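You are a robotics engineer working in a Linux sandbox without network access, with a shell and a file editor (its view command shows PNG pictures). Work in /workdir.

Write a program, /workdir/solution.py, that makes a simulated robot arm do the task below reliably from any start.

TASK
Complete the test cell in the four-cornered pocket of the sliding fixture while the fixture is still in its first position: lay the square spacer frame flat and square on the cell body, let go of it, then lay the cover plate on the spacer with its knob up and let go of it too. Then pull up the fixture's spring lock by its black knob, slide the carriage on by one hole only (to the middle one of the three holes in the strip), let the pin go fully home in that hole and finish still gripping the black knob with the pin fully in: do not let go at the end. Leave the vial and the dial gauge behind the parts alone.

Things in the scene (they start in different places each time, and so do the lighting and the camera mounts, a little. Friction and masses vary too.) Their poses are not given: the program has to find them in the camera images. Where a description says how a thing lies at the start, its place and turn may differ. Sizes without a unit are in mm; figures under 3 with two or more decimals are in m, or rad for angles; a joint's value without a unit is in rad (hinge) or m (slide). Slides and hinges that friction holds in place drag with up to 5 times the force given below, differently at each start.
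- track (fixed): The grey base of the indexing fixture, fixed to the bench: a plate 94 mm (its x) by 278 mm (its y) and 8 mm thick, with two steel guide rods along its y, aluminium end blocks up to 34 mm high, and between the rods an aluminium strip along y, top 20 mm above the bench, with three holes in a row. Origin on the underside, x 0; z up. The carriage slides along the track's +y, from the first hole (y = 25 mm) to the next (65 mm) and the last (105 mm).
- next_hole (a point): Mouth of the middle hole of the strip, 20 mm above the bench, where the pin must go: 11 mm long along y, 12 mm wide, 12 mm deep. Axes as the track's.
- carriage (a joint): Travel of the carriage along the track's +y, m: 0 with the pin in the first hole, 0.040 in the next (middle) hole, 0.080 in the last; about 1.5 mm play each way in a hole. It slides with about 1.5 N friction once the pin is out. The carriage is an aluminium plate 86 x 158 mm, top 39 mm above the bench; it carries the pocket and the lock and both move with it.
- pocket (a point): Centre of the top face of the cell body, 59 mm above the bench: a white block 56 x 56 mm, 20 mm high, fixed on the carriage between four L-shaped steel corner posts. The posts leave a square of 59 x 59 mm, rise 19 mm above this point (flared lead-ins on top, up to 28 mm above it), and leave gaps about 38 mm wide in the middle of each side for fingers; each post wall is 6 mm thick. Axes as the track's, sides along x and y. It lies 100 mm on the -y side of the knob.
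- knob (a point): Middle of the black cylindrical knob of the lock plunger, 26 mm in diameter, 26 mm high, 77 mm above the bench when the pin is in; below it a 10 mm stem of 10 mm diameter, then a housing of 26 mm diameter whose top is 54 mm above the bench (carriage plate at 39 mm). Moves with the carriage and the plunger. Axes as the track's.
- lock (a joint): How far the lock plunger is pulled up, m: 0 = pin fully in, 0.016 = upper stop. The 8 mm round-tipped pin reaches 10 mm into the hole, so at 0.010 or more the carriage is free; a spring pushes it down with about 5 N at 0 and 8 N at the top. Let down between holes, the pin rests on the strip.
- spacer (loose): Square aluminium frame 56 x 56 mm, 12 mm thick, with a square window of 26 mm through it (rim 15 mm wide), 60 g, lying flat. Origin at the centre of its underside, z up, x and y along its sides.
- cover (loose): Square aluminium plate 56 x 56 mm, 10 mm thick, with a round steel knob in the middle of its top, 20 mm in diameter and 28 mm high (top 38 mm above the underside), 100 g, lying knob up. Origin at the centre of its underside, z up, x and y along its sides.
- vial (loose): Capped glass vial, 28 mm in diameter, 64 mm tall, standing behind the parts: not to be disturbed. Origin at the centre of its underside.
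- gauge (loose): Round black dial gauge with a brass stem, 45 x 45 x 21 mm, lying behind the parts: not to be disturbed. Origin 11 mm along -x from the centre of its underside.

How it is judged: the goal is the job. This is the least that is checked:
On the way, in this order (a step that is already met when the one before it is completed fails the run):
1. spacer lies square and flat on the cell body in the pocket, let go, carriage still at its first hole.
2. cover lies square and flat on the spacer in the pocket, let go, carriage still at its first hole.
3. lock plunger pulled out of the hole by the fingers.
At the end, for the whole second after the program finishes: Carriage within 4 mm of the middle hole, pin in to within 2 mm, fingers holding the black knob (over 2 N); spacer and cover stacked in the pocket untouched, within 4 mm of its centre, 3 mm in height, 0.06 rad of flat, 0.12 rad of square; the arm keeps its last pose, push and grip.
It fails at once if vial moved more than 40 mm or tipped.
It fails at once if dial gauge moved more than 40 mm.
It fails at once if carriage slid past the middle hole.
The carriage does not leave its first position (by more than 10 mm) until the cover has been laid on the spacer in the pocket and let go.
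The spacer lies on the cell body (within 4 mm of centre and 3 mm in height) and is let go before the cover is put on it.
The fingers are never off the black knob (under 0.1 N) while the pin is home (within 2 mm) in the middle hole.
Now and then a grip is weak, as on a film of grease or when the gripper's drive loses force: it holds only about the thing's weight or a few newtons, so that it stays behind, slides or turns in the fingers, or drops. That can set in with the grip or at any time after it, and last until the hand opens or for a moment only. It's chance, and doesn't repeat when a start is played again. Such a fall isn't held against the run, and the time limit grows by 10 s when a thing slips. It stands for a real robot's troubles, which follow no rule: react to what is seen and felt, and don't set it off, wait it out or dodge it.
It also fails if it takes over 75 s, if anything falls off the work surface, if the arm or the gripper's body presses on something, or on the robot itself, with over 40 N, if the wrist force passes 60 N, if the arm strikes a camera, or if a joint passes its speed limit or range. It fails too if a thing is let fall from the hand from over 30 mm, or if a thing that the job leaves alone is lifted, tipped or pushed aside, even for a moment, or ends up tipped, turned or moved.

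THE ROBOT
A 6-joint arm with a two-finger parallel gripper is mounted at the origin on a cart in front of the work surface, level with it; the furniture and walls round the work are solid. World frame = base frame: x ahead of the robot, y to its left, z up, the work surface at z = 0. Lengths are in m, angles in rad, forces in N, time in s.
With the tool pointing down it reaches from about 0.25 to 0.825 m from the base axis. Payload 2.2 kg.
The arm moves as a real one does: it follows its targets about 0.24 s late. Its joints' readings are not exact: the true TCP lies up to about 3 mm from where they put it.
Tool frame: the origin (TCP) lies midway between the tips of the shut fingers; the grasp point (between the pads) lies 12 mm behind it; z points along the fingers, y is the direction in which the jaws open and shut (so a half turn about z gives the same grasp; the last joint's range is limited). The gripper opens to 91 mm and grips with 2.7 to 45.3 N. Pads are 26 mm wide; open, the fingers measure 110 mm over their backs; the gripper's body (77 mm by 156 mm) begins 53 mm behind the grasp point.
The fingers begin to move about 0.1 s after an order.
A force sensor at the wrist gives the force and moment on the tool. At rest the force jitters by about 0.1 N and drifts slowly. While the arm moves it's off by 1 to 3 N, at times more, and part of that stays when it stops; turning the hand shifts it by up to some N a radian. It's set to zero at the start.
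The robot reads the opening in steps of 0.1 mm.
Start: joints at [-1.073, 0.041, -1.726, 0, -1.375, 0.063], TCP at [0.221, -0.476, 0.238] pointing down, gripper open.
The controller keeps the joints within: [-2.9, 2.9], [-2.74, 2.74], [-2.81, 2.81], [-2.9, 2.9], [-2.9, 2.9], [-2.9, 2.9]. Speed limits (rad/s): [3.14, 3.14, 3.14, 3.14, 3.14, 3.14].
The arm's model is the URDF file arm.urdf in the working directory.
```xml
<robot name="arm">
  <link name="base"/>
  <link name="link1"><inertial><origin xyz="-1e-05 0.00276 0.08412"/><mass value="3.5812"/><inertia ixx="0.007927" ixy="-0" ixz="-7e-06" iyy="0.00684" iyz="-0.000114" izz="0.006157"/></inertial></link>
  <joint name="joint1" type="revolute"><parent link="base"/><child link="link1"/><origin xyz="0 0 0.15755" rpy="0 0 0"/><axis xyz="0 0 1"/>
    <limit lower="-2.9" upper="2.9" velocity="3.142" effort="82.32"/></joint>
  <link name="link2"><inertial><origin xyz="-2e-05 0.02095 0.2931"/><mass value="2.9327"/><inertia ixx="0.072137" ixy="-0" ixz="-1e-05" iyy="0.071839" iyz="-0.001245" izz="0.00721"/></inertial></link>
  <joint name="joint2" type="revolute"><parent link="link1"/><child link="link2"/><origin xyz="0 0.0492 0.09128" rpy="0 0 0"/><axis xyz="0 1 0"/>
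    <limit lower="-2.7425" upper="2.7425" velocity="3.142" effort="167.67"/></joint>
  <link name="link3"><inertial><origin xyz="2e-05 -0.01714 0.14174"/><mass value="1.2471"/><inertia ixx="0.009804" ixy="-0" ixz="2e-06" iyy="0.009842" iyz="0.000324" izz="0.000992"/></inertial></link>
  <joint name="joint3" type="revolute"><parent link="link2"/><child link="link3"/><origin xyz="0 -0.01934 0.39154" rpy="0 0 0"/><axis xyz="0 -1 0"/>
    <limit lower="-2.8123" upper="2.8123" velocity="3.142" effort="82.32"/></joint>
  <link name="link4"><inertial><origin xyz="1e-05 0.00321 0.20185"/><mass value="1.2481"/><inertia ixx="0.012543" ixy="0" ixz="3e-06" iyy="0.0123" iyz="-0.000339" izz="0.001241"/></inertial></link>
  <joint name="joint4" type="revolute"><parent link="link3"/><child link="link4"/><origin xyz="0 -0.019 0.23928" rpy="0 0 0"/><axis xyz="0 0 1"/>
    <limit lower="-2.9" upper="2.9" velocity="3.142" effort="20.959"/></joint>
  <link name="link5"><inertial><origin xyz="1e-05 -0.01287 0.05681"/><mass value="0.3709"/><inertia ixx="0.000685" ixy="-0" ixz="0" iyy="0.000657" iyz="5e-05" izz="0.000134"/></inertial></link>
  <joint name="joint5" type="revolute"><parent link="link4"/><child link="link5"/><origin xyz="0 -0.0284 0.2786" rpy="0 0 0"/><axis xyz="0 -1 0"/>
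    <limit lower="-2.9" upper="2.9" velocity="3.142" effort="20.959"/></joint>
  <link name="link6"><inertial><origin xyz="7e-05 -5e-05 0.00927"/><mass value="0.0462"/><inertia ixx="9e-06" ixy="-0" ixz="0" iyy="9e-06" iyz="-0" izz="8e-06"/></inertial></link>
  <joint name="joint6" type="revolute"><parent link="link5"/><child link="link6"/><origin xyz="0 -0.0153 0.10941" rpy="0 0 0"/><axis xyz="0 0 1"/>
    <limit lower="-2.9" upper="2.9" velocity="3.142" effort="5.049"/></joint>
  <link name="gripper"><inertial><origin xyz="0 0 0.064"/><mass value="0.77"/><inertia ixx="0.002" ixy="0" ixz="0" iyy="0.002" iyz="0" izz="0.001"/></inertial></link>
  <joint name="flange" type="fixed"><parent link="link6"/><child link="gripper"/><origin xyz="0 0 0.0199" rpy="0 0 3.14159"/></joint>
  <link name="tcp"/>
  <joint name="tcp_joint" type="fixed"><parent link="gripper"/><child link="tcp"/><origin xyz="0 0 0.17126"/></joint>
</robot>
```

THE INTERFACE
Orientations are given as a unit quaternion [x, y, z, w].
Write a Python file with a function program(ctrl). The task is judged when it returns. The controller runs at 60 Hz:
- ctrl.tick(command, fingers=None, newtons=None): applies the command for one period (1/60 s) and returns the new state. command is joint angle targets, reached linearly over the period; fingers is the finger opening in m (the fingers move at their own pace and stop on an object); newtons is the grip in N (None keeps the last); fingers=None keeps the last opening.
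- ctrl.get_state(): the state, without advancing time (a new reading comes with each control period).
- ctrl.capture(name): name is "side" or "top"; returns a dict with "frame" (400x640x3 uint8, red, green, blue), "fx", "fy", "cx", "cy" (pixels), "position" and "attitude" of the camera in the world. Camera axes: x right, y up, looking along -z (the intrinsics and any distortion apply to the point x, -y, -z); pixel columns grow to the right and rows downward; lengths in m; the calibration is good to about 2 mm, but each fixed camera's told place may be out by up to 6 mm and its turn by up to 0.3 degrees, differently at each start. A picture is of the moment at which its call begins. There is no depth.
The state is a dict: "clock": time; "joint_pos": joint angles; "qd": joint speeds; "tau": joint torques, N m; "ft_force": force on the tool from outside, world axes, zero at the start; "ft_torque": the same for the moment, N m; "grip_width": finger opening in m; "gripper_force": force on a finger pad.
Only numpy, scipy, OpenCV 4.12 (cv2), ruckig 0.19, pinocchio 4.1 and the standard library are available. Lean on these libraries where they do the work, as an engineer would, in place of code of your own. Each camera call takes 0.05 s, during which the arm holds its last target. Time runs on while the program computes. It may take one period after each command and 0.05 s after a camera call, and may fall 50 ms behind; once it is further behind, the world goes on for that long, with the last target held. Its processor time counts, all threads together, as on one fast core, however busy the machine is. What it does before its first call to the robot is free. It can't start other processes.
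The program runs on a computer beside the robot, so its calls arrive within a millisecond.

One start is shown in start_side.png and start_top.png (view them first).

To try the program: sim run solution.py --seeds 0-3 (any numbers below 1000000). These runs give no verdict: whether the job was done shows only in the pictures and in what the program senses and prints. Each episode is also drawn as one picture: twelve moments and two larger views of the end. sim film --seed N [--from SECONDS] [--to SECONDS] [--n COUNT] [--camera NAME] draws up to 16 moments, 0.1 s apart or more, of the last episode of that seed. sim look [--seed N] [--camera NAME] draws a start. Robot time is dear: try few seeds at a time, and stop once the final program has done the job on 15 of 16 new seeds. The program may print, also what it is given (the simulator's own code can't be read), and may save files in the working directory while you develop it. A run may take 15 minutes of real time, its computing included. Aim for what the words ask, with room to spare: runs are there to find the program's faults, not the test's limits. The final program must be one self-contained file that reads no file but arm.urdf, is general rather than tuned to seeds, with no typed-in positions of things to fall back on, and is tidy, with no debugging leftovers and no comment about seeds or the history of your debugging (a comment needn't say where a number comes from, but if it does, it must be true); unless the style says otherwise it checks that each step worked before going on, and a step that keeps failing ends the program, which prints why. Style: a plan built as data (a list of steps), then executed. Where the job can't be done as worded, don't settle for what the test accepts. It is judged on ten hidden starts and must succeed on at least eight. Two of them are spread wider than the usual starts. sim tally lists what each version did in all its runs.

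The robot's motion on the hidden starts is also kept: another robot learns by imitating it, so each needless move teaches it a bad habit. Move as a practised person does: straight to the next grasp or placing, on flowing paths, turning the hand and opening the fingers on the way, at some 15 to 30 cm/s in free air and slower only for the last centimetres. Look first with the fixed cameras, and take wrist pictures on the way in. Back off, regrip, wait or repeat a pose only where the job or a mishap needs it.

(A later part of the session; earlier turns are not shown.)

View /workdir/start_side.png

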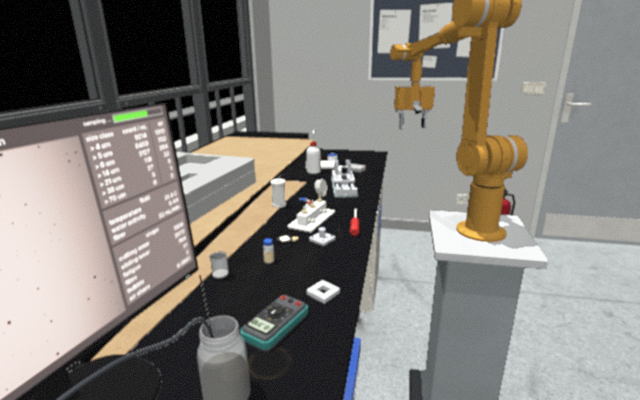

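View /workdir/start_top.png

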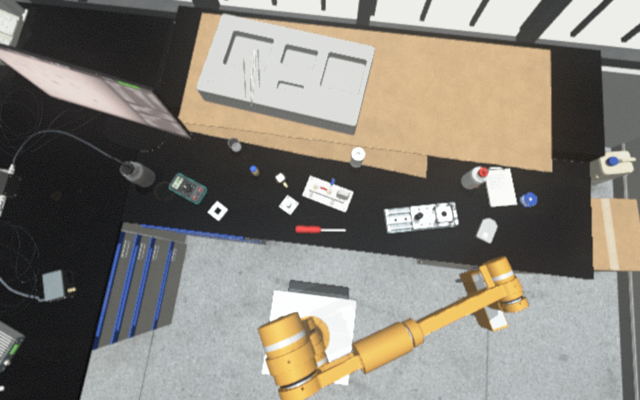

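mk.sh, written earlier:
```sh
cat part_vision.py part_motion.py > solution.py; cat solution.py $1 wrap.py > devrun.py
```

```bash
cd /workdir && cat part_vision.py
```

```bash
cd /workdir && cat part_motion.py
```

```bash
cd /workdir && cat mk.sh wrap.py inject.py faults.txt t.py; ls; ls data | head -100; sim tally | tail -20
```

```text
"""Stack the spacer and the cover in the fixture's pocket, then index the fixture by one hole.

The told camera poses and the joint readings are too rough for the pocket's clearance, so both
are corrected from the arm's own outline, in pictures taken while the arm stands still anyway.
The job itself is the list PLAN at the end of this file. Units: m, rad, N, s.
A pose is [x, y, z, yaw], with the hand pointing down.
"""
from collections import Counter, deque
from dataclasses import dataclass
from typing import Callable

import cv2
import numpy as np
import pinocchio as pin
from ruckig import ControlInterface, InputParameter, OutputParameter, Result, Ruckig

cv2.setNumThreads(1)

# The fixture. Heights are above the bench; distances run along the track from the pocket.
POCKET_Z = 0.059
POST_TOP_Z = 0.087
CARRIAGE_Z, STRIP_Z = 0.039, 0.020
KNOB_Z, KNOB_TOP_Z, KNOB_WIDTH = 0.077, 0.090, 0.026
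PIN_FREE, PIN_STOP = 0.010, 0.016
KNOB_AHEAD = 0.100
HOLE_PITCH = 0.040
PART_SIDE = 0.056


@dataclass(frozen=True)
class Part:
    name: str
    thickness: float
    height: float       # with its knob, if it has one
    has_window: bool
    width: float        # between the pads
    opening: float      # of the fingers on the way in
    tip_z: float        # of the fingertips above the part's underside when it is gripped
    seat_z: float       # of its underside when it lies in the pocket


SPACER = Part("spacer", 0.012, 0.012, True, PART_SIDE, 0.074, 0.003, POCKET_Z)
COVER = Part("cover", 0.010, 0.038, False, 0.020, 0.042, 0.015, POCKET_Z + SPACER.thickness)


class Mishap(Exception):
    """A step did not work, but can be tried again."""


class Slip(Mishap):
    """The fingers lost their hold."""


class Abort(Exception):
    """The job cannot go on."""


def turned(yaw, xy):
    """Plane vector(s) xy turned by yaw."""
    c, s = np.cos(yaw), np.sin(yaw)
    return np.asarray(xy) @ np.array([[c, s], [-s, c]])


def wrapped(angle, period):
    return (angle + period / 2) % period - period / 2


# ---------------------------------------------------------------------------- kinematics

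MODEL = pin.buildModelFromUrdf("arm.urdf")
DATA = MODEL.createData()
TCP = MODEL.getFrameId("tcp")


def tool_frame(q):
    pin.framesForwardKinematics(MODEL, DATA, q)
    return DATA.oMf[TCP]


def tool_pose(q):
    """Pose of the fingertips. The yaw is that of the tool's x axis, across the jaws' travel."""
    return np.append(tool_frame(q).translation, q[0] - q[5])


def joints_for(pose, q, rounds=2):
    """Joint angles that put the fingertips at pose, by Newton steps from q."""
    goal = pin.rpy.rpyToMatrix(np.pi, 0.0, pose[3])
    for _ in range(rounds):
        frame = tool_frame(q)
        error = np.append(pose[:3] - frame.translation, pin.log3(goal @ frame.rotation.T))
        jacobian = pin.computeFrameJacobian(MODEL, DATA, q, TCP, pin.LOCAL_WORLD_ALIGNED)
        q = q + np.linalg.solve(jacobian, error)
    return q


# ---------------------------------------------------------------------------- pictures

LINEAR_LIGHT = (255 * (np.arange(256) / 255) ** 2.2).astype(np.float32)
CAMERAS = ("top", "side")


class Picture:
    """One camera frame, seen through that camera's corrected pose."""

    def __init__(self, name, shot, q, calibration):
        self.q = q
        self.calibration = calibration
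        self.slot = 6 * CAMERAS.index(name)
        self.frame = shot["frame"]
        light = cv2.LUT(self.frame, LINEAR_LIGHT)
        self.light = cv2.cvtColor(light, cv2.COLOR_RGB2GRAY)
        self.orange = light[..., 0] - light[..., 2]
        self.focal = np.array([shot["fx"], -shot["fy"]])
        self.middle = np.array([shot["cx"], shot["cy"]])
        self.told_position = np.asarray(shot["position"], float)
        self.told_rotation = pin.Quaternion(np.asarray(shot["attitude"], float)).matrix()

    def camera(self):
        error = self.calibration.errors[self.slot:self.slot + 6]
        return self.told_position + error[:3], pin.exp3(error[3:]) @ self.told_rotation

    def pixels(self, points):
        position, rotation = self.camera()
        local = (points - position) @ rotation
        return self.middle + self.focal * local[..., :2] / -local[..., 2:]

    def on_plane(self, pixels, z):
        """World x, y of what is seen at these pixels, if it lies at height z."""
        position, rotation = self.camera()
        rays = (pixels - self.middle) / self.focal @ rotation[:, :2].T - rotation[:, 2]
        return position[:2] + rays[..., :2] * (z - position[2]) / rays[..., 2:]

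    def gradient(self, points, normals):
        """Pixels moved along the image normals per metre that the points move in the world."""
        position, rotation = self.camera()
        local = (points - position) @ rotation
        depth = -local[:, 2:]
        across = normals * self.focal / depth
        return np.column_stack([across, (across * local[:, :2] / depth).sum(1)]) @ rotation.T


def sample(image, pixels):
    return cv2.remap(image, pixels.astype(np.float32), None, cv2.INTER_LINEAR)


def outline(picture, corners, spacing):
    """Points along a convex solid's outline, their outward image normals, and its half-planes."""
    pixels = picture.pixels(corners)
    start = cv2.convexHull(pixels.astype(np.float32), returnPoints=False)[:, 0]
    end = np.roll(start, -1)
    sides = pixels[end] - pixels[start]
    lengths = np.linalg.norm(sides, axis=1) + 1e-9
    normals = sides[:, ::-1] * [1, -1] / lengths[:, None]
    run = np.append(0, np.cumsum(lengths))
    along = np.arange(spacing / 4, run[-1], spacing)
    side = np.searchsorted(run, along) - 1
    share = ((along - run[side]) / lengths[side])[:, None]
    points = corners[start[side]] * (1 - share) + corners[end[side]] * share
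    return points, normals[side], (normals, (normals * pixels[start]).sum(1))


def edge_offsets(image, pixels, normals, reach):
    """Pixels along each normal to the steepest drop in image, and whether that is a clean edge."""
    step, half = 0.25, 8
    along = np.arange(-reach - half * step, reach + (half + 0.5) * step, step)
    profiles = sample(image, pixels[:, None] + along[:, None] * normals[:, None])
    drops = profiles[:, half // 2:-3 * half // 2] - profiles[:, 3 * half // 2:-half // 2]
    first = drops.argmax(1)
    edge = np.take_along_axis(profiles, first[:, None] + np.arange(2 * half + 1), 1)
    high, low = edge[:, 0], edge[:, -1]
    filled = (edge[:, 1:-1] - low[:, None]).sum(1) / np.maximum(high - low, 1)
    offsets = along[first] + step * (filled + 0.5)
    clean = ((high > 30) & (low < 0.4 * high) & (np.abs(offsets) < reach)
             & (edge.max(1) < 1.25 * high) & (edge.min(1) > low - 0.15 * high))
    return offsets, clean


def edge_weights(offsets, reach):
    """Cauchy weights over the variance of an edge point (0.7 pixels squared)."""
    return 1 / (1 + (4 * offsets / reach) ** 2) / 0.7 ** 2


# ---------------------------------------------------------------------------- calibration

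def drum(axis, centre, radius, start, end):
    """Corners of a cylinder along a link's y or z axis; sizes in mm."""
    angles = np.linspace(0, 2 * np.pi, 32, endpoint=False)
    ring = np.tile(centre + radius * np.column_stack([np.cos(angles), np.sin(angles)]), (2, 1))
    return np.insert(ring, "xyz".index(axis), np.repeat([start, end], 32), axis=1) / 1000


def beam(*ends):
    """Corners of a beam along a link's z axis; each end is (z, half of x, least y, most y) in mm."""
    return np.array([[x, y, z] for z, half, *ys in ends for x in (-half, half) for y in ys]) / 1000


# The arm's orange solids as (joint, corners), fitted to pictures of the arm.
ARM_SOLIDS = [
    (0, drum("z", (0, 0), 74.7, -0.8, 9.4)),
    (0, drum("z", (0, 0), 47.8, 12.0, 157.1)),
    (1, drum("z", (0, 0), 42.8, 0.0, 51.2)),
    (1, drum("y", (0, 91.3), 53.1, -81.0, 42.3)),
    (2, drum("y", (0, 0), 53.7, 6.8, 35.4)),
    (2, beam((30, 35.5, 7.3, 36.4), (360, 32.7, 7.6, 36.3))),
    (2, drum("y", (0, 391.5), 43.1, -15.1, 95.7)),
    (3, drum("y", (0, 0), 43.2, -30.9, -9.1)),
    (3, beam((30, 28.0, -31.3, -8.0), (125, 21.8, -32.1, -7.4))),
    (3, drum("z", (0, -19.0), 31.0, 126.6, 238.1)),
    (4, drum("z", (0, 0), 27.6, 0.0, 27.2)),
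    (4, beam((30, 15.2, -13.6, 14.4), (260, 20.6, -13.7, 14.3))),
    (4, drum("y", (0, 240.4), 5.8, 14.0, 64.4)),
    (4, drum("y", (0, 278.6), 27.5, 19.6, 63.9)),
    (4, drum("y", (0, 278.6), 31.2, -18.4, 13.2)),
    (5, drum("y", (0, 0), 27.8, -24.5, -7.2)),
    (5, drum("z", (0, -15.3), 20.6, 32.0, 108.1)),
    (6, beam((20, 21.8, -77.7, 77.7), (107.8, 21.8, -77.7, 77.7))),
]
HAND_LID_Z = 0.027      # the hand's top is not orange: no outline is taken this near joint 6
EDGE_BIAS = -0.17       # pixels by which a measured outline lies outside these solids


class Calibration:
    """Running estimate of each camera's shift and turn and of the six joint offsets."""

    def __init__(self):
        spread = np.array(([0.0035] * 3 + [0.003] * 3) * len(CAMERAS) + [0.002] * 6)
        self.errors = np.zeros(len(spread))
        self.information = np.diag(spread ** -2.0)

    @property
    def joint_offsets(self):
        return self.errors[-6:]

    def update(self, pictures, reaches):
        """Take in new pictures, seeking the arm's outline within each reach (in pixels) in turn.

        Returns False, and changes nothing, if the outline in them does not fit the arm.
        """
        before = self.errors.copy()
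        for reach in reaches:
            rows, offsets = map(np.concatenate, zip(*(self._compare(p, reach) for p in pictures)))
            weighted = rows.T * edge_weights(offsets, reach)
            information = self.information + weighted @ rows
            pull = weighted @ offsets - self.information @ (self.errors - before)
            self.errors = self.errors + np.linalg.solve(information, pull)
        if len(offsets) < 100 or np.median(np.abs(offsets)) > 0.6:
            self.errors = before
            return False
        self.information = information
        return True

    def _compare(self, picture, reach):
        """Offsets of the seen outline from the expected one, and their rates with each error."""
        twists = pin.computeJointJacobians(MODEL, DATA, picture.q + self.joint_offsets)
        points, normals, owners, hulls = [], [], [], []
        for index, (joint, corners) in enumerate(ARM_SOLIDS):
            frame = DATA.oMi[joint]
            on_edge, outward, hull = outline(picture, corners @ frame.rotation.T + frame.translation, 2)
            if joint == 6:
                below_lid = (on_edge - frame.translation) @ frame.rotation[:, 2] > HAND_LID_Z
                on_edge, outward = on_edge[below_lid], outward[below_lid]
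            points.append(on_edge)
            normals.append(outward)
            owners.append(np.full(len(on_edge), index))
            hulls.append(hull)
        points, normals, owners = map(np.concatenate, (points, normals, owners))
        pixels = picture.pixels(points)
        free = ((pixels > 8) & (pixels < np.array(picture.light.shape[::-1]) - 8)).all(1)
        outside = (pixels + 2 * normals).T
        for index, (planes, distances) in enumerate(hulls):
            free &= (owners == index) | ((planes @ outside - distances[:, None]).max(0) > 1.5)
        offsets, clean = edge_offsets(picture.orange, pixels[free], normals[free], reach)
        points, normals, owners = (a[free][clean] for a in (points, normals, owners))

        gradient = picture.gradient(points, normals)
        rows = np.zeros((len(points), len(self.errors)))
        rows[:, picture.slot:picture.slot + 6] = -np.hstack(
            [gradient, np.cross(points - picture.camera()[0], gradient)])
        moved_by = np.array([joint for joint, _ in ARM_SOLIDS])[owners, None] > np.arange(6)
        rows[:, -6:] = np.hstack([gradient, np.cross(points, gradient)]) @ twists * moved_by
        return rows, offsets[clean] - EDGE_BIAS


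# ---------------------------------------------------------------------------- finding things

class BenchMap:
    """The top picture laid out flat over the arm's reach: 0 on bare bench, 1 on anything else."""

    CELL = 0.003

    def __init__(self, picture):
        axes = np.arange(0.25, 0.83, self.CELL), np.arange(-0.75, 0.75, self.CELL)
        self.xy = np.stack(np.meshgrid(*axes, indexing="ij"), -1)
        heights = np.full(self.xy.shape[:2], COVER.thickness)
        colour = sample(picture.frame, picture.pixels(np.dstack([self.xy, heights])))
        value = np.maximum.reduce(cv2.split(colour)).astype(np.float32)
        self.filled = np.clip((value - np.percentile(value[::4, ::4], 20) - 30) / 90, 0, 1)

    def squares(self):
        """Free-lying squares of a part's size as (x, y, yaw, has_window), best first."""
        ticks = np.arange(-16, 17) * self.CELL
        grid = np.stack(np.meshgrid(ticks, ticks, indexing="ij"), -1)
        yaws = np.radians(np.arange(-45, 45, 10))
        scores = []
        for yaw in yaws:
            out = np.abs(turned(-yaw, grid)).max(-1)
            rim, around = (out > 0.015) & (out < 0.028), (out > 0.033) & (out < 0.040)
            scores.append(cv2.filter2D(self.filled, -1, rim / rim.sum() - around / around.sum()))
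        best = np.max(scores, 0)
        peaks = np.argwhere((best > 0.45) & (best == cv2.dilate(best, np.ones((15, 15)))))
        return [(*self.xy[i, j], yaws[np.argmax([s[i, j] for s in scores])], self.filled[i, j] < 0.5)
                for i, j in sorted(peaks, key=lambda peak: -best[tuple(peak)])]

    def crowding(self, xy, yaw, opening):
        """How much stands close to the fingers, and under the hand, at a grasp of the part at xy."""
        things = self.xy[self.filled > 0.4] - xy
        things = things[(np.abs(things) < 0.13).all(1)]
        local = np.abs(turned(-yaw, things))
        local = local[local.max(1) > PART_SIDE / 2 + 0.007]
        cost = 0.0
        for half_size, weight in (((0.013, opening / 2 + 0.010), 1.0), ((0.039, 0.078), 0.01)):
            gaps = np.linalg.norm(np.maximum(local - half_size, 0), axis=1)
            cost += weight * np.clip(1 - gaps / 0.020, 0, 1).sum()
        return cost

    def carry_route(self, start, end):
        """A smooth line from start to end, bowed just enough to keep a load over bare bench."""
        _, patches = cv2.connectedComponents((self.filled > 0.5).astype(np.uint8))
        floor = np.isin(patches, patches[0]) & (patches > 0)
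        below = (cv2.GaussianBlur(self.filled, (0, 0), PART_SIDE / 3 / self.CELL)
                 + 4 * cv2.GaussianBlur(floor.astype(np.float32), (0, 0), PART_SIDE / 2 / self.CELL))
        way = end - start
        aside = turned(np.pi / 2, way) / np.linalg.norm(way)
        t = np.linspace(0, 1, 60)[:, None]
        bows = np.linspace(-1, 1, 21) * min(0.22, 0.4 * np.linalg.norm(way))
        first, second = (b.reshape(-1, 1, 1) for b in np.meshgrid(bows, bows))
        routes = start + t * way + 3 * t * (1 - t) * ((1 - t) * first + t * second) * aside
        steps = np.linalg.norm(np.diff(routes, axis=1), axis=-1)
        cluttered = sample(below, (routes[:, 1:] - self.xy[0, 0])[..., ::-1] / self.CELL)
        off_map = ((routes < self.xy[1, 1]) | (routes > self.xy[-2, -2])).any((1, 2))
        beyond = np.maximum(routes[:, 1:, 0] - max(start[0], end[0]), 0)    # towards the things at the back
        return routes[((steps * (1 + cluttered + 12 * beyond)).sum(1) + 10 * off_map).argmin()]


def fit_square(pictures, guess, z):
    """Fit a part's top face at height z. The first picture gives x and y; all give the yaw.

    Returns x, y, yaw and the share of the outline that was found in the first picture.
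    """
    corners = PART_SIDE / 2 * np.array([[1, 1], [1, -1], [-1, -1], [-1, 1]])
    yaw = guess[2]
    views = np.tile([guess[0], guess[1], 0.0], (len(pictures), 1))      # x, y and edge bias
    for reach in (3, 2, 1.5, 1.5):
        information = np.diag([1.0] + [1e4, 1e4, 1.0] * len(pictures))
        pull = np.zeros(len(information))
        shares = []
        for index, (picture, view) in enumerate(zip(pictures, views)):
            face = np.column_stack([view[:2] + turned(yaw, corners), np.full(4, z)])
            points, normals, _ = outline(picture, face, 0.7)
            arms = points[:, :2] - view[:2]
            offsets, clean = edge_offsets(picture.light, picture.pixels(points), normals, reach)
            offsets -= view[2]
            straight = np.abs(turned(-yaw, arms)).min(1) < 0.42 * PART_SIDE
            gradient = picture.gradient(points, normals)[:, :2]
            rows = np.zeros((len(points), len(information)))
            rows[:, 0] = arms[:, 0] * gradient[:, 1] - arms[:, 1] * gradient[:, 0]
            rows[:, 1 + 3 * index:4 + 3 * index] = np.column_stack([gradient, np.ones(len(points))])
            usable = clean & straight & (index == 0 or clean[straight].mean() > 0.5)
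            weighted = rows.T * (edge_weights(offsets, 2 * reach) * usable)
            information += weighted @ rows
            pull += weighted @ offsets
            shares.append(np.mean((clean & (np.abs(offsets) < 0.8))[straight]))
        change = np.linalg.solve(information, pull)
        yaw += change[0]
        views += change[1:].reshape(-1, 3)
    return np.append(views[0, :2], yaw), shares[0]


def find_part(pictures, squares, part, least_share):
    """x, y and yaw of the part among the squares, if that much of its outline shows, or None."""
    for *guess, has_window in squares:
        if has_window == part.has_window:
            place, share = fit_square(pictures, guess, part.thickness)
            if share > least_share:
                return place
    return None


def find_fixture_marks(picture):
    """Pixels of the dark spot on the cell body and of the two open holes, or None.

    The spot is told from others by the black knob and the holes lying in a row with it,
    on a bright strip as wide as the fixture that has dark bench on either side.
    """
    disc = cv2.getStructuringElement(cv2.MORPH_ELLIPSE, (11, 11))
    ground = cv2.morphologyEx(picture.light, cv2.MORPH_CLOSE, disc)
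    darkness = (1 - picture.light / np.maximum(ground, 1)) * (ground > 40)
    _, _, stats, spots = cv2.connectedComponentsWithStats((darkness > 0.6).astype(np.uint8), connectivity=4)
    spots = spots[(stats[:, cv2.CC_STAT_AREA] > 8) & (stats[:, cv2.CC_STAT_AREA] < 60)]
    bright = np.clip((picture.light - 25) / 25, 0, 1)

    # Points as (across, along, height) from the pocket.
    knob = [(0, KNOB_AHEAD, KNOB_Z)]
    holes = [(0, KNOB_AHEAD + n * HOLE_PITCH, STRIP_Z) for n in (1, 2)]
    strip = [(0, KNOB_AHEAD + n * HOLE_PITCH, STRIP_Z) for n in (1.35, 1.65)]
    faces = [(x, y, POCKET_Z) for x in (-0.019, 0.019) for y in (-0.019, 0, 0.019)]
    faces += [(x, y, CARRIAGE_Z) for x in (-0.030, 0.030) for y in (0.060, 0.080, 0.100)]
    beside = [(x, y, 0) for x in (-0.075, 0.075) for y in (0, 0.040, 0.080, 0.120, 0.160, 0.200)]
    points = np.array(knob + holes + strip + faces + beside)
    layouts = np.array([np.column_stack([turned(yaw, points[:, :2]), points[:, 2]])
                        for yaw in np.radians(np.arange(360))])
    darkness = cv2.GaussianBlur(darkness, (0, 0), 0.7)
    candidates = []
    for spot, pocket in zip(spots, picture.on_plane(spots, POCKET_Z)):
        if 0.25 < np.linalg.norm(pocket) < 0.825:
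            pixels = picture.pixels(layouts + (*pocket, 0))
            at_knob, at_holes, at_strip = np.split(sample(darkness, pixels[:, :5]), [1, 3], axis=1)
            on_fixture, off_fixture = np.split(sample(bright, pixels[:, 5:]), 2, axis=1)
            scores = ((on_fixture - off_fixture).mean(1) * at_knob[:, 0]
                      * (1 + 2 * (at_holes - at_strip).mean(1)))
            candidates.append((scores.max(), spot, *pixels[scores.argmax(), 1:3]))
    candidates.sort(key=lambda candidate: -candidate[0])

    for score, *guesses in candidates:
        if score < 1.0:
            break
        marks = np.array([dark_centre(picture.light, *pair) for pair in zip(guesses, (4.8, 2.4, 2.4))])
        *pocket, yaw = fixture_pose(picture, marks)
        seen = turned(-yaw, picture.on_plane(marks[1:], STRIP_Z) - pocket)
        if np.abs(seen - points[1:3, :2]).max() < 0.006:
            return marks
    return None


def dark_centre(light, pixel, radius):
    """Centre of the dark spot near this pixel."""
    ticks = np.arange(-radius, radius + 0.01, 0.2)
    grid = np.stack(np.meshgrid(ticks, ticks), -1)
    inside = np.linalg.norm(grid, axis=-1) <= radius
    for _ in range(5):
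        values = sample(light, pixel + grid)[inside]
        weights = np.maximum(0.85 * np.percentile(values, 75) - values, 1e-9)
        pixel = pixel + weights @ grid[inside] / weights.sum()
    return pixel


def fixture_pose(picture, marks):
    """x, y of the pocket and the yaw of the track's x axis."""
    pocket = picture.on_plane(marks[0], POCKET_Z)
    along = picture.on_plane(marks[1:], STRIP_Z).mean(0) - pocket
    return np.append(pocket, np.arctan2(-along[0], along[1]))
```

```text


# ---------------------------------------------------------------------------- moving

PERIOD = 1 / 60
LAG = 0.24
TRAVEL_SPEED, CLIMB_SPEED, LOWER_SPEED, NEAR_SPEED, CREEP_SPEED = 0.28, 0.20, 0.13, 0.05, 0.012
ACCELERATION = 0.9
TURN_AS_LENGTH = 0.15   # a radian of turn takes as long as this much travel
TRAVEL_Z = 0.150        # of the lowest point of the hand or its load, over the things on the bench
GRIP, LIGHT_GRIP = 30.0, 6.0
WRIST_RANGE = 2.7
STEER_RATE = 2.5        # per second
GIVE_RATE = 0.0005      # m/s per N


class Glide:
    """Jerk-limited motion of one coordinate towards a target that may change on the way."""

    def __init__(self, position):
        self.generator = Ruckig(1, PERIOD)
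        self.input, self.output = InputParameter(1), OutputParameter(1)
        self.input.max_acceleration, self.input.max_jerk = [ACCELERATION], [8 * ACCELERATION]
        self.input.current_position = [position]
        self.aim(position, NEAR_SPEED)

    @property
    def position(self):
        return self.input.current_position[0]

    @property
    def remaining(self):
        return abs(self.input.target_position[0] - self.position)

    def aim(self, target, speed, end_velocity=0.0):
        self.input.control_interface = ControlInterface.Position
        self.input.target_position, self.input.target_velocity = [target], [end_velocity]
        self.input.max_velocity = [speed]
        self.arrived = False

    def brake(self):
        self.aim(self.position, TRAVEL_SPEED)
        self.input.control_interface = ControlInterface.Velocity

    def step(self):
        self.arrived = self.generator.update(self.input, self.output) == Result.Finished
        self.output.pass_to_input(self.input)


class Arm:
    """Runs the hand along a level route and up and down at once, so that the two blend.

    Its poses are those of the joint readings; Job.for_arm converts from the world.
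    """

    def __init__(self, ctrl):
        self.ctrl = ctrl
        self.state = ctrl.get_state()
        self.command = np.array(self.state["joint_pos"])
        self.pose = tool_pose(self.command)
        self.opening, self.grip = self.state["grip_width"], GRIP
        self.held = None                # name and width of what must stay between the fingers
        self.forces = deque([np.zeros(3)], maxlen=12)
        self.zero = np.zeros(3)
        self.rest_here()

    def rest_here(self):
        """Make the place where the hand really is its target, which takes any push away."""
        self.route, self.run = self.pose[None, [0, 1, 3]], np.zeros(1)
        self.along, self.height = Glide(0.0), Glide(self.pose[2])
        self.past_targets = deque([self.pose], maxlen=round(1.2 * LAG / PERIOD))
        self.steer = np.zeros(4)        # the direction in which to make up for yielding to a load
        self.gives = []                 # (direction, least, most): give way to force outside this range
        self.trim = np.zeros(4)         # what those two have added to the target

    @property
    def target(self):
        x, y, yaw = (np.interp(self.along.position, self.run, values) for values in self.route.T)
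        return np.array([x, y, self.height.position, yaw])

    @property
    def force(self):
        return np.mean(list(self.forces)[-3:], 0) - self.zero

    @property
    def width(self):
        return self.state["grip_width"]

    @property
    def grip_is_weak(self):
        return self.state["gripper_force"] < 0.6 * GRIP

    def tare(self):
        self.zero = np.mean(self.forces, 0)

    def tick(self):
        self.along.step()
        self.height.step()
        target = self.target
        self.trim += STEER_RATE * PERIOD * self.steer * (self.steer @ (self.past_targets[0] - self.pose))
        for direction, least, most in self.gives:
            force = direction @ self.force
            self.trim[:3] += GIVE_RATE * PERIOD * direction * (force - np.clip(force, least, most))
        self.trim = np.clip(self.trim, -0.010, 0.010)
        self.past_targets.append(target)
        self.command = joints_for(target + self.trim, self.command)
        self.state = self.ctrl.tick(self.command, self.opening, self.grip)
        self.pose = tool_pose(self.state["joint_pos"])
        self.forces.append(self.state["ft_force"])
        if self.held and self.width < self.held[1] - 0.006:
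            name, self.held = self.held[0], None
            raise Slip(f"the {name} slipped out of the fingers")

    def until(self, done, limit=8.0):
        """Run until done() or for limit seconds; tells which."""
        end = self.state["clock"] + limit
        while not done():
            if self.state["clock"] >= end:
                return False
            self.tick()
        return True

    def wait(self, seconds):
        self.until(lambda: False, seconds)

    def stop(self):
        self.along.brake()
        self.height.brake()
        self.until(lambda: self.along.arrived and self.height.arrived)

    def head_for(self, goal, speed, route=None):
        """Set off level to goal, straight or along route, turning the hand on the way."""
        start = self.target
        xy = np.array([start[:2], goal[:2]]) if route is None else route
        run = np.append(0, np.cumsum(np.linalg.norm(np.diff(xy, axis=0), axis=1) + 1e-9))
        share = run / run[-1]
        self.route = np.column_stack([xy, start[3] + share * (goal[3] - start[3])])
        self.run = share * max(run[-1], TURN_AS_LENGTH * abs(goal[3] - start[3]))
        self.along = Glide(0.0)
        self.along.aim(self.run[-1], speed)

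    def travel(self, goal, clear_z, cruise_z, short_by, route=None):
        """Rise to cruise_z, leaving sideways once above clear_z. Returns short of goal, still moving."""
        self.height.aim(cruise_z, CLIMB_SPEED)
        self.until(lambda: self.height.position >= clear_z)
        self.head_for(goal, TRAVEL_SPEED, route)
        self.until(lambda: self.along.remaining < short_by)

    def sink(self, slow_z, speed):
        """Come down to slow_z. Returns on passing it at NEAR_SPEED, with the force set to zero."""
        if self.height.position > slow_z + 0.005:
            self.height.aim(slow_z, speed, -NEAR_SPEED)
            self.until(lambda: self.height.arrived)
        self.tare()

    def reach_down(self, z, slow_z, name):
        """Bring the open fingers down to z on either side of something."""
        self.sink(slow_z, CLIMB_SPEED)
        self.height.aim(z, NEAR_SPEED)
        self.until(lambda: self.pose[2] < z + 0.002 or self.force[2] > 10, 3.0)
        if self.pose[2] > z + 0.004:
            self.rest_here()
            raise Mishap(f"the fingers came down on something beside the {name}")

    def touch_down(self, z, slow_z):
        """Come down until the hand bears on something, expected at z. Returns how much higher it is."""

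        def bearing():
            stalled = self.height.position < self.pose[2] - 0.004 and np.abs(self.state["qd"]).max() < 0.02
            at_z = self.pose[2] < z + 0.0015
            return self.force[2] > (3 if at_z else 7 if stalled else 15)

        self.sink(slow_z, LOWER_SPEED)
        self.height.aim(z, NEAR_SPEED, -CREEP_SPEED)
        self.until(lambda: bearing() or self.height.arrived)
        self.height.aim(z - 0.008, CREEP_SPEED)
        self.until(bearing, 1.5)
        self.rest_here()
        return self.pose[2] - z

    def close_on(self, name, width, meanwhile):
        """Grip something, calling meanwhile as the pads meet it. A weak grip is taken once more."""
        opening = self.opening
        for _ in range(2):
            self.opening, self.grip = 0.0, GRIP
            self.until(lambda: self.width < width + 0.008, 1.0)
            meanwhile()
            self.tick()
            firm = self.until(lambda: not self.grip_is_weak and self.width < width + 0.002, 0.5)
            if abs(self.width - width) > 0.003:
                break
            if firm:
                self.held = name, width
                return
            self.open_to(opening)
        raise Mishap(f"the fingers got no firm hold of the {name}")

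    def open_to(self, opening):
        self.held = None
        self.opening = opening
        if not self.until(lambda: self.width > opening - 0.008, 1.5):
            raise Abort("the fingers do not open")


# ---------------------------------------------------------------------------- the job

class Job:
    """What is known of the scene, and the actions that the plan is made of."""

    def __init__(self, ctrl):
        self.ctrl = ctrl
        self.arm = Arm(ctrl)
        self.calibration = Calibration()
        self.fixture_view = None    # a picture of the fixture, and its marks in it
        self.bench = None           # the map of the bench, made while the arm was clear of it
        self.sightings = {}         # part -> pictures and its place in them, until it is touched
        self.last_near = None       # where the hand last had a part
        self.in_hand = None         # pose of the held part relative to the fingertips
        self.seated = set()         # the parts known to lie in the pocket
        self.knob = None            # pose of the hand on the black knob with the pin in the first hole
        self.carriage = 0.0         # travel of the carriage, as felt through the knob

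    # -- helpers

    def take_pictures(self):
        pictures = []
        for name in CAMERAS:
            q = np.array(self.ctrl.get_state()["joint_pos"])
            pictures.append(Picture(name, self.ctrl.capture(name), q, self.calibration))
        return pictures

    def recalibrate(self):
        pictures = self.take_pictures()
        self.calibration.update(pictures, (4, 3, 2, 2))
        return pictures

    def for_arm(self, xy, z, yaw):
        """The pose that the joint readings show when the fingertips truly are at this one."""
        q = self.arm.command.copy()
        q[0] = np.arctan2(xy[1], xy[0])
        q[5] = q[0] - yaw
        q = joints_for(np.array([*xy, z, yaw]), q, rounds=8)
        return tool_pose(q - self.calibration.joint_offsets)

    def true_pose(self):
        return tool_pose(self.arm.state["joint_pos"] + self.calibration.joint_offsets)

    def pocket(self):
        pose = fixture_pose(*self.fixture_view)
        return pose[:2], pose[2]

    def hand_yaw(self, xy, yaw, period, cost=lambda yaw: 0.0):
        """Of the yaws that equal yaw up to period, the one with the least turn plus cost."""
        now = self.arm.target[3]
        yaws = now + wrapped(yaw - now, period) + period * np.arange(-2, 3)
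        yaws = yaws[np.abs(yaws - np.arctan2(xy[1], xy[0])) < WRIST_RANGE]
        return min(yaws, key=lambda option: abs(option - now) + cost(option))

    # -- looking

    def survey(self):
        pictures = self.take_pictures()
        if not self.calibration.update(pictures, (8, 8, 6, 4, 4, 3, 2, 2)):
            raise Mishap("the arm's outline in the pictures does not fit its model")
        marks = find_fixture_marks(pictures[0])
        if marks is None:
            raise Mishap("the fixture is not to be seen")
        self.fixture_view = pictures[0], marks
        self.bench = BenchMap(pictures[0])
        squares = self.bench.squares()
        for part in (SPACER, COVER):
            place = find_part(pictures, squares, part, 0.8)
            if place is None:
                raise Mishap(f"the {part.name} is not to be seen")
            self.sightings[part] = pictures, place

    def find(self, part):
        """After a mishap, move the arm out of the top camera's way and look for the part again."""
        if part in self.sightings:
            return
        arm = self.arm
        arm.held, arm.opening = None, max(arm.width, part.opening)
        if arm.state["gripper_force"] > 0:
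            arm.open_to(arm.opening)
        for aside in np.copysign(1, self.last_near[1]) * np.array([-0.20, 0.17]):
            xy = self.last_near + (0, aside)
            xy *= min(1, 0.7 / np.linalg.norm(xy))
            goal = self.for_arm(xy, TRAVEL_Z, self.hand_yaw(xy, arm.target[3], np.pi / 2))
            arm.travel(goal, POST_TOP_Z + part.height, max(TRAVEL_Z, arm.target[2]), 0.001)
            arm.wait(LAG)
            pictures = self.recalibrate()
            now = BenchMap(pictures[0])
            squares = [s for s in now.squares() if np.linalg.norm(s[:2] - self.last_near) < 0.15]
            place = find_part(pictures, squares, part, 0.55)
            if place is not None:
                self.sightings[part] = pictures, place
                self.bench.filled = np.minimum(self.bench.filled, now.filled)
                return
        raise Abort(f"the {part.name} does not lie flat on the bench near where it was lost")

    # -- the two parts

    def pick(self, part):
        arm = self.arm
        pictures, place = self.sightings.pop(part)
        place, _ = fit_square(pictures, place, part.thickness)
        self.last_near = place[:2]
        yaw = self.hand_yaw(place, place[2], np.pi / 2,
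                            lambda yaw: self.bench.crowding(place[:2], yaw, part.opening))
        goal = self.for_arm(place[:2], part.tip_z, yaw)
        arm.travel(goal, POST_TOP_Z + 0.005, TRAVEL_Z, 0.070)
        arm.opening = part.opening
        arm.reach_down(goal[2], part.height + 0.008, part.name)
        arm.close_on(part.name, part.width, self.recalibrate)

        # The jaws centre the part, and square it too if they hold its sides.
        place, _ = fit_square(pictures, place, part.thickness)
        hand = self.true_pose()
        along_pads = turned(-hand[3], place[:2] - hand[:2])[0]
        twist = 0.0 if part.width == PART_SIDE else wrapped(place[2] - hand[3], np.pi / 2)
        self.in_hand = np.array([along_pads, 0.0, -hand[2], twist])

    def lay(self, part, period):
        """Carry the part to the pocket, set it down and let go; period is that of the hand's yaw."""
        arm = self.arm
        pocket, square = self.pocket()
        yaw = self.hand_yaw(pocket, square - self.in_hand[3], period)
        tips = -self.in_hand[2]
        goal = self.for_arm(pocket - turned(yaw, self.in_hand[:2]), part.seat_z + tips, yaw)
        route = self.bench.carry_route(arm.target[:2], goal[:2])
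        try:
            arm.travel(goal, 0.050 + tips, TRAVEL_Z + tips, 0.015, route)
            high_by = arm.touch_down(goal[2], POST_TOP_Z + 0.008 + tips)
        except Slip:
            self.last_near = arm.pose[:2]
            if np.linalg.norm(self.last_near - goal[:2]) > PART_SIDE:
                raise
            print(f"The {part.name} slipped out over the pocket.")
            arm.stop()
            return
        arm.open_to(part.width + 0.020)
        self.last_near = pocket
        print(f"The {part.name} was set down with the hand {high_by * 1000:+.1f} mm from its expected height.")

        # Between the straight walls of the posts a plate can only come to lie flat.
        if high_by < 0.005:
            self.seated.add(part)

    def make_sure(self, part):
        """If the part was not felt to reach its seat, press on it, and centre it if it stands high."""
        for attempt in range(3):
            if part in self.seated:
                return
            high_by = self.press_on(part)
            print(f"Pressed on, the {part.name} lies {high_by * 1000:+.1f} mm from its seat.")
            if abs(high_by) < 0.002:
                self.seated.add(part)
            elif high_by < -0.005:
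                raise Mishap(f"the {part.name} is not in the pocket")
            elif attempt < 2:
                self.centre(part, high_by, attempt * np.pi / 2)
        if part not in self.seated:
            raise Abort(f"the {part.name} will not go down into the pocket")

    def hover_over_pocket(self, part, z, opening, turn=0.0):
        """Bring the fingers over the pocket, above the part, and return their pose at height z."""
        arm = self.arm
        pocket, square = self.pocket()
        yaw = self.hand_yaw(pocket, square, np.pi / 2)
        goal = self.for_arm(pocket, z, self.hand_yaw(pocket, yaw + turn, np.pi))
        clear_z = POST_TOP_Z + part.height + 0.005
        arm.travel(goal, clear_z - 0.003, max(clear_z, arm.target[2]), 0.001)
        arm.opening = opening
        arm.until(lambda: abs(arm.width - opening) < 0.003, 1.5)
        return goal

    def press_on(self, part):
        """Press on the part's face with both fingertips; returns how much too high it lies."""
        goal = self.hover_over_pocket(part, part.seat_z + part.thickness, 0.036)
        return self.arm.touch_down(goal[2], POST_TOP_Z + part.height)

    def centre(self, part, high_by, turn):
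        """Close the jaws on the sides of a part that is caught on the posts, and open them again."""
        arm = self.arm
        z = np.clip(part.seat_z + high_by - 0.008, part.seat_z + 0.003, POST_TOP_Z - 0.004)
        goal = self.hover_over_pocket(part, z, 0.090, turn)
        arm.sink(POST_TOP_Z + part.thickness, LOWER_SPEED)
        arm.height.aim(goal[2], NEAR_SPEED)
        arm.until(lambda: arm.pose[2] < goal[2] + 0.002 or arm.force[2] > 10, 3.0)
        arm.rest_here()
        arm.opening, arm.grip = PART_SIDE - 0.002, LIGHT_GRIP
        arm.until(lambda: arm.width < PART_SIDE + 0.001, 1.0)
        arm.open_to(PART_SIDE + 0.020)

    # -- the lock

    @property
    def pin_on_strip(self):
        """Whether the pin, if let go, would rest between the holes."""
        return self.carriage > 0.004

    def track_way(self):
        return np.array([*turned(self.pocket()[1], (0, 1)), 0, 0])

    def feel_carriage(self):
        """Update the carriage's travel: the hand's, less what the knob has pushed the jaws apart."""
        arm = self.arm
        self.carriage = self.track_way() @ (arm.pose - self.knob) - max(arm.width - KNOB_WIDTH, 0) / 2
        return self.carriage

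    def grip_knob(self):
        """Take the knob low, with the jaws along the track, so that it cannot leave them if it slips."""
        arm = self.arm
        opening = KNOB_WIDTH + 0.020
        if self.knob is None:
            pocket, square = self.pocket()
            xy = pocket + turned(square, (0, KNOB_AHEAD))
            goal = self.knob = self.for_arm(xy, KNOB_Z - 0.017, self.hand_yaw(xy, square, np.pi))
            over_cover = COVER.seat_z + COVER.height
            arm.travel(goal, over_cover, over_cover + 0.015, 0.030)
            arm.opening = opening
        else:
            goal = self.knob + self.carriage * self.track_way() + (0, 0, PIN_FREE * self.pin_on_strip, 0)
            arm.open_to(max(opening, arm.width + 0.010))
            arm.rest_here()
            arm.head_for(goal, NEAR_SPEED)
            arm.height.aim(goal[2], NEAR_SPEED)
            arm.until(lambda: np.linalg.norm(arm.pose[:3] - goal[:3]) < 0.001, 1.5)
        arm.reach_down(goal[2], KNOB_TOP_Z, "black knob")
        arm.close_on("black knob", KNOB_WIDTH, arm.tare)
        self.give_to_guides(least_upward=-11)

    def give_to_guides(self, least_upward):
        """Give way to force across the track, and sink while the upward force is below least_upward."""
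        up = np.array([0.0, 0.0, 1.0])
        self.arm.gives = [(np.cross(up, self.track_way()[:3]), -3, 3), (up, least_upward, np.inf)]

    def pull_lock(self):
        arm = self.arm
        top = self.knob[2] + PIN_STOP + (-0.002 if self.pin_on_strip else 0.001)
        arm.height.aim(top, NEAR_SPEED, CREEP_SPEED)
        arm.until(lambda: arm.height.arrived)
        arm.height.aim(top + 0.012, CREEP_SPEED)        # the arm yields to the spring: go on by feel
        out = arm.until(lambda: arm.pose[2] > self.knob[2] + PIN_FREE + 0.0015, 1.5)
        arm.height.aim(top, CREEP_SPEED)
        if not out:
            raise Mishap("the lock does not come up")
        if arm.force[2] > -4 or arm.grip_is_weak:
            raise Slip("the black knob slipped down in the fingers")

    def slide(self):
        arm = self.arm
        way = self.track_way()
        arm.head_for(self.knob + HOLE_PITCH * way, NEAR_SPEED)
        arm.steer = way

        def stuck():
            return arm.force @ way[:3] < -18 or arm.width > KNOB_WIDTH + 0.003

        def there():
            return self.feel_carriage() > HOLE_PITCH - 0.0008

        arm.until(lambda: there() or stuck(), 3.0)
        if there():
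            return
        arm.rest_here()
        arm.wait(LAG + 0.1)
        if self.feel_carriage() < HOLE_PITCH - 0.0016:
            raise Mishap("the carriage does not follow the hand")

        # The pin is over the hole and may be home already, so the fingers must stay on the knob.
        self.give_to_guides(least_upward=-11)
        arm.head_for(self.knob + (HOLE_PITCH + 0.0005) * way, NEAR_SPEED)
        arm.until(lambda: arm.along.arrived)

    def let_pin_home(self):
        """Lower the knob until the pin bottoms, and keep a light push on it."""
        arm = self.arm
        way = self.track_way()

        def lift():
            return arm.pose[2] - self.knob[2]

        def down():
            return arm.force[2] > (2 if lift() < 0.001 else 7) or lift() < -0.002

        arm.height.aim(min(self.knob[2], arm.target[2] - 0.002), 0.035, -CREEP_SPEED)
        arm.until(lambda: down() or arm.height.arrived)
        arm.steer = np.zeros(4)
        arm.height.aim(self.knob[2] - 0.008, CREEP_SPEED)
        arm.until(down, 1.5)
        arm.height.aim(max(arm.pose[2], self.knob[2]) - 0.003 - arm.trim[2], NEAR_SPEED)
        self.give_to_guides(least_upward=3)

        # A knob that stops high has slid in the fingers, or its pin is on the rim: rock it in.
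        middle = arm.target
        for shift in (0.004, -0.004, 0.0):
            if lift() > 0.004 and not arm.grip_is_weak:
                arm.head_for(middle + shift * way, 2 * CREEP_SPEED)
                arm.until(lambda: arm.along.remaining < 1e-4)
                arm.wait(LAG)
        arm.wait(LAG)
        if not arm.until(lambda: arm.force[2] > 1 or lift() < -0.002, 1.5):
            raise Mishap("the fingers still carry the spring")
        if abs(self.feel_carriage() - HOLE_PITCH) > 0.003:
            raise Abort("the carriage is not at the middle hole")
        if arm.width > KNOB_WIDTH + 0.002 or arm.state["gripper_force"] < 2:
            raise Abort("the fingers do not hold the black knob")
        print(f"The carriage has moved {self.carriage * 1000:.1f} mm; the hand is {lift() * 1000:+.1f} mm "
              f"from the knob's first height and grips with {arm.state['gripper_force']:.0f} N.")


# ---------------------------------------------------------------------------- the plan

@dataclass(frozen=True)
class Step:
    name: str
    action: Callable
    arguments: tuple = ()
    back_to: str = ""       # the step to go on from after a mishap, if not this one


PLAN = [
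    Step("survey the bench", Job.survey),
    Step("find the spacer", Job.find, (SPACER,)),
    Step("pick up the spacer", Job.pick, (SPACER,), back_to="find the spacer"),
    Step("lay the spacer in the pocket", Job.lay, (SPACER, np.pi / 2), back_to="find the spacer"),
    Step("make sure of the spacer", Job.make_sure, (SPACER,), back_to="find the spacer"),
    Step("find the cover", Job.find, (COVER,)),
    Step("pick up the cover", Job.pick, (COVER,), back_to="find the cover"),
    Step("lay the cover on the spacer", Job.lay, (COVER, np.pi), back_to="find the cover"),
    Step("make sure of the cover", Job.make_sure, (COVER,), back_to="find the cover"),
    Step("grip the black knob", Job.grip_knob),
    Step("pull up the lock", Job.pull_lock, back_to="grip the black knob"),
    Step("slide to the middle hole", Job.slide, back_to="grip the black knob"),
    Step("let the pin go home", Job.let_pin_home),
]
MOST_MISHAPS = 4        # in any one step


def program(ctrl):
    job = Job(ctrl)
    names = [step.name for step in PLAN]
    mishaps = Counter()
    index = 0
    while index < len(PLAN):
        step = PLAN[index]
        try:
            step.action(job, *step.arguments)
            index += 1
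        except Mishap as mishap:
            mishaps[step.name] += 1
            print(f"{job.arm.state['clock']:.1f} s, {step.name}: {mishap}")
            if mishaps[step.name] == MOST_MISHAPS:
                print(f"Stopped: '{step.name}' failed {MOST_MISHAPS} times.")
                return
            job.arm.stop()
            index = names.index(step.back_to or step.name)
        except Abort as reason:
            print(f"Stopped at '{step.name}': {reason}.")
            return
    print("Done: the cell is stacked and the pin is home in the middle hole.")
```

```text
cat part_vision.py part_motion.py > solution.py; cat solution.py $1 wrap.py > devrun.py


import pickle as _pk
_program = program
np.set_printoptions(precision=2, suppress=True, linewidth=160)
class _Rec:
    def __init__(s, c): s.c = c; s.log = []; s.pics = []
    def tick(s, q, f=None, n=None):
        st = s.c.tick(q, f, n); s.log.append((np.array(q), f, n, st)); return st
    def get_state(s): return s.c.get_state()
    def capture(s, n):
        st = s.c.get_state(); r = s.c.capture(n); s.pics.append(dict(name=n, s=st, cam=r, tag='still')); return r
def program(ctrl):
    r = _Rec(ctrl)
    try: _program(r)
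    finally:
        tag = int(abs(r.pics[0]['cam']['position'][0]) * 1e6); print('log', tag)
        _pk.dump((r.log, r.pics), open('data/run_%d.pkl' % tag, 'wb'))

# dev only: fault injection, chosen by the camera tag of the start
_FAULTS = eval(open('faults.txt').read())
_plain = program
class _Inj:
    def __init__(s, c): s.c = c; s.f = None; s.grips = 0; s.was = False; s.t0 = None; s.on = None; s.done = set()
    def get_state(s): return s.c.get_state()
    def capture(s, n):
        r = s.c.capture(n)
        if s.f is None: s.f = _FAULTS.get(int(abs(r['position'][0]) * 1e6), []); print('faults', s.f)
        return r
    def tick(s, q, f=None, n=None):
        st = s.c.get_state(); w = st['grip_width']; t = st['clock']
        kind = 'spacer' if w > .05 else 'knob' if w > .023 else 'cover'
        closed = f == 0 and st['gripper_force'] > 1
        if closed and not s.was: s.t0 = t
        s.was = closed; p = tool_pose(st['joint_pos'])
        if closed and s.on is None:
            for i, (k, mode, cond) in enumerate(s.f):
                if k == kind and i not in s.done and eval(cond, dict(dt=t - s.t0, x=p[0], y=p[1], z=p[2])):
                    s.done.add(i); s.on = (mode, t, w); print('INJECT', k, mode, round(t, 2), p * 1e3); break
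        if s.on:
            mode, t1, w1 = s.on
            if mode == 'drop':
                if t - t1 < .2: f = w1 + .002
                else: s.on = None
            elif f > 0 or t - t1 > mode: s.on = None
            else: n = 2.7
        return s.c.tick(q, f, n)
def program(ctrl):
    inj = _Inj(ctrl); lay = Job.lay
    def bad(self, part, period):
        for k, mode, v in inj.f:
            if k == 'off' and mode == part.name: self.in_hand = self.in_hand + v
        lay(self, part, period)
    for i, st in enumerate(PLAN):
        if st.action is lay: PLAN[i] = Step(st.name, bad, st.arguments, st.back_to)
    _plain(inj)
{246657:[('knob',0.6,'dt>0.05')],
 269871:[('knob',99,'dt>2.5')]}
import pickle,glob,time
from solution import *
np.set_printoptions(precision=2,suppress=True,linewidth=170)
import solution;solution.DBG=1
o=[];S=[pickle.load(open(f,'rb')) for f in sorted(glob.glob('starts/*'))]
for f in sorted(glob.glob('data/run*')):
    p=pickle.load(open(f,'rb'))[1];S.append((p[0]['s']['joint_pos'],{x['name']:x['cam'] for x in p[:2]}))
for q0,d in S:
    c=Calibration();P=[Picture(n,d[n],q0,c) for n in CAMERAS];c.update(P,(8,4,2,2))
    off=np.concatenate([c._compare(p,2)[1] for p in P])
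    b=BenchMap(P[0]);sq=b.squares();m=find_fixture_marks(P[0]);fx=fixture_pose(P[0],m)
    im=cv2.cvtColor((b.filled*255).astype(np.uint8),cv2.COLOR_GRAY2BGR)
    px=lambda xy:((xy-b.xy[0,0])/b.CELL+.5)[...,::-1].astype(np.int32);out=[]
    for part in (SPACER,COVER):
        p=find_part(P,sq,part,.8);r=b.carry_route(p[:2],fx[:2])
        cv2.polylines(im,[px(r)],False,(0,0,255),1);cr=[b.crowding(p[:2],p[2]+k*np.pi/2,part.opening) for k in (0,1)]
        y=p[2]+np.argmin(cr)*np.pi/2;cv2.line(im,tuple(px(p[:2]+turned(y,(0,part.opening/2+.01)))),tuple(px(p[:2]-turned(y,(0,part.opening/2+.01)))),(0,200,0),2)
        out+=[100*fit_square(P,p,part.thickness)[1],min(cr),100*(np.linalg.norm(np.diff(r,axis=0),axis=1).sum()/np.linalg.norm(r[0]-r[-1])-1)]
    dy=(fit_square(P[:1],p,.01)[0][2]-fit_square(P[1:],p,.01)[0][2])*57.3
    print(len(off),'%.2f'%np.median(abs(off)),fx*[1e3,1e3,57.3],turned(-fx[2],P[0].on_plane(m[1:],.02)-fx[:2]).ravel()*1e3,np.array(out),'%.1f'%dy)
    o.append(im[15:140,30:450][::-1,::-1])
o=o[:len(o)//4*4]
cv2.imwrite('/tmp/a.png',np.vstack([np.hstack(o[i:i+4]) for i in range(0,len(o),4)]))
arm.urdf
carve.py
data
dev.py
devrun.py
faults.txt
fitarm.py
grab.py
inject.py
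mk.sh
part_motion.py
part_vision.py
pics
plot.py
probe.py
probe2.py
solution.py
start_side.png
start_top.png
starts
t.py
t2.py
tv.py
wrap.py
xval.py
armfit.pkl
cal_25886.pkl
cal_27259.pkl
g000_961.pkl
g001_966.pkl
g002_964.pkl
g003_965.pkl
probe.pkl
run_246657.pkl
run_248949.pkl
run_250121.pkl
run_252711.pkl
run_253793.pkl
run_258866.pkl
run_261815.pkl
run_269871.pkl
run_272594.pkl
run_272818.pkl
run_272962.pkl
run_274116.pkl
versions 1-1: 4 runs
version 2, probe.py: 1 runs, on seeds 0; peak wrist force 1 N, highest fall 0 mm, largest shift of a thing to be left alone 0 mm
version 3, probe2.py: 2 runs, on seeds 1-2; peak wrist force 1 N, highest fall 0 mm, largest shift of a thing to be left alone 0 mm
version 4, devrun.py: 3 runs, on seeds 0-2; peak wrist force 1 N, highest fall 0 mm, largest shift of a thing to be left alone 0 mm
version 5, devrun.py: 3 runs, on seeds 0-2; peak wrist force 15 N, highest fall 0 mm, largest shift of a thing to be left alone 0 mm
version 6, devrun.py: 4 runs, on seeds 0-3; peak wrist force 23 N, highest fall 0 mm, largest shift of a thing to be left alone 0 mm
version 7, devrun.py: 4 runs, on seeds 0-3; peak wrist force 40 N, highest fall 122 mm, largest shift of a thing to be left alone 0 mm
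version 8, devrun.py: 4 runs, on seeds 0-3; peak wrist force 42 N, highest fall 51 mm, largest shift of a thing to be left alone 0 mm
version 9, devrun.py: 8 runs, on seeds 10-17; peak wrist force 54 N, highest fall 0 mm, largest shift of a thing to be left alone 0 mm
version 10, grab.py: 40 runs, on seeds 100-139; peak wrist force 0 N, highest fall 0 mm, largest shift of a thing to be left alone 0 mm
version 11, devrun.py: 3 runs, on seeds 10-11,16; peak wrist force 27 N, highest fall 111 mm, largest shift of a thing to be left alone 0 mm
version 12, devrun.py: 2 runs, on seeds 16-17; peak wrist force 26 N, highest fall 0 mm, largest shift of a thing to be left alone 0 mm
version 13, solution.py as it stands: 16 runs, on seeds 2000-2015; peak wrist force 22 N, highest fall 0 mm, largest shift of a thing to be left alone 0 mm
```

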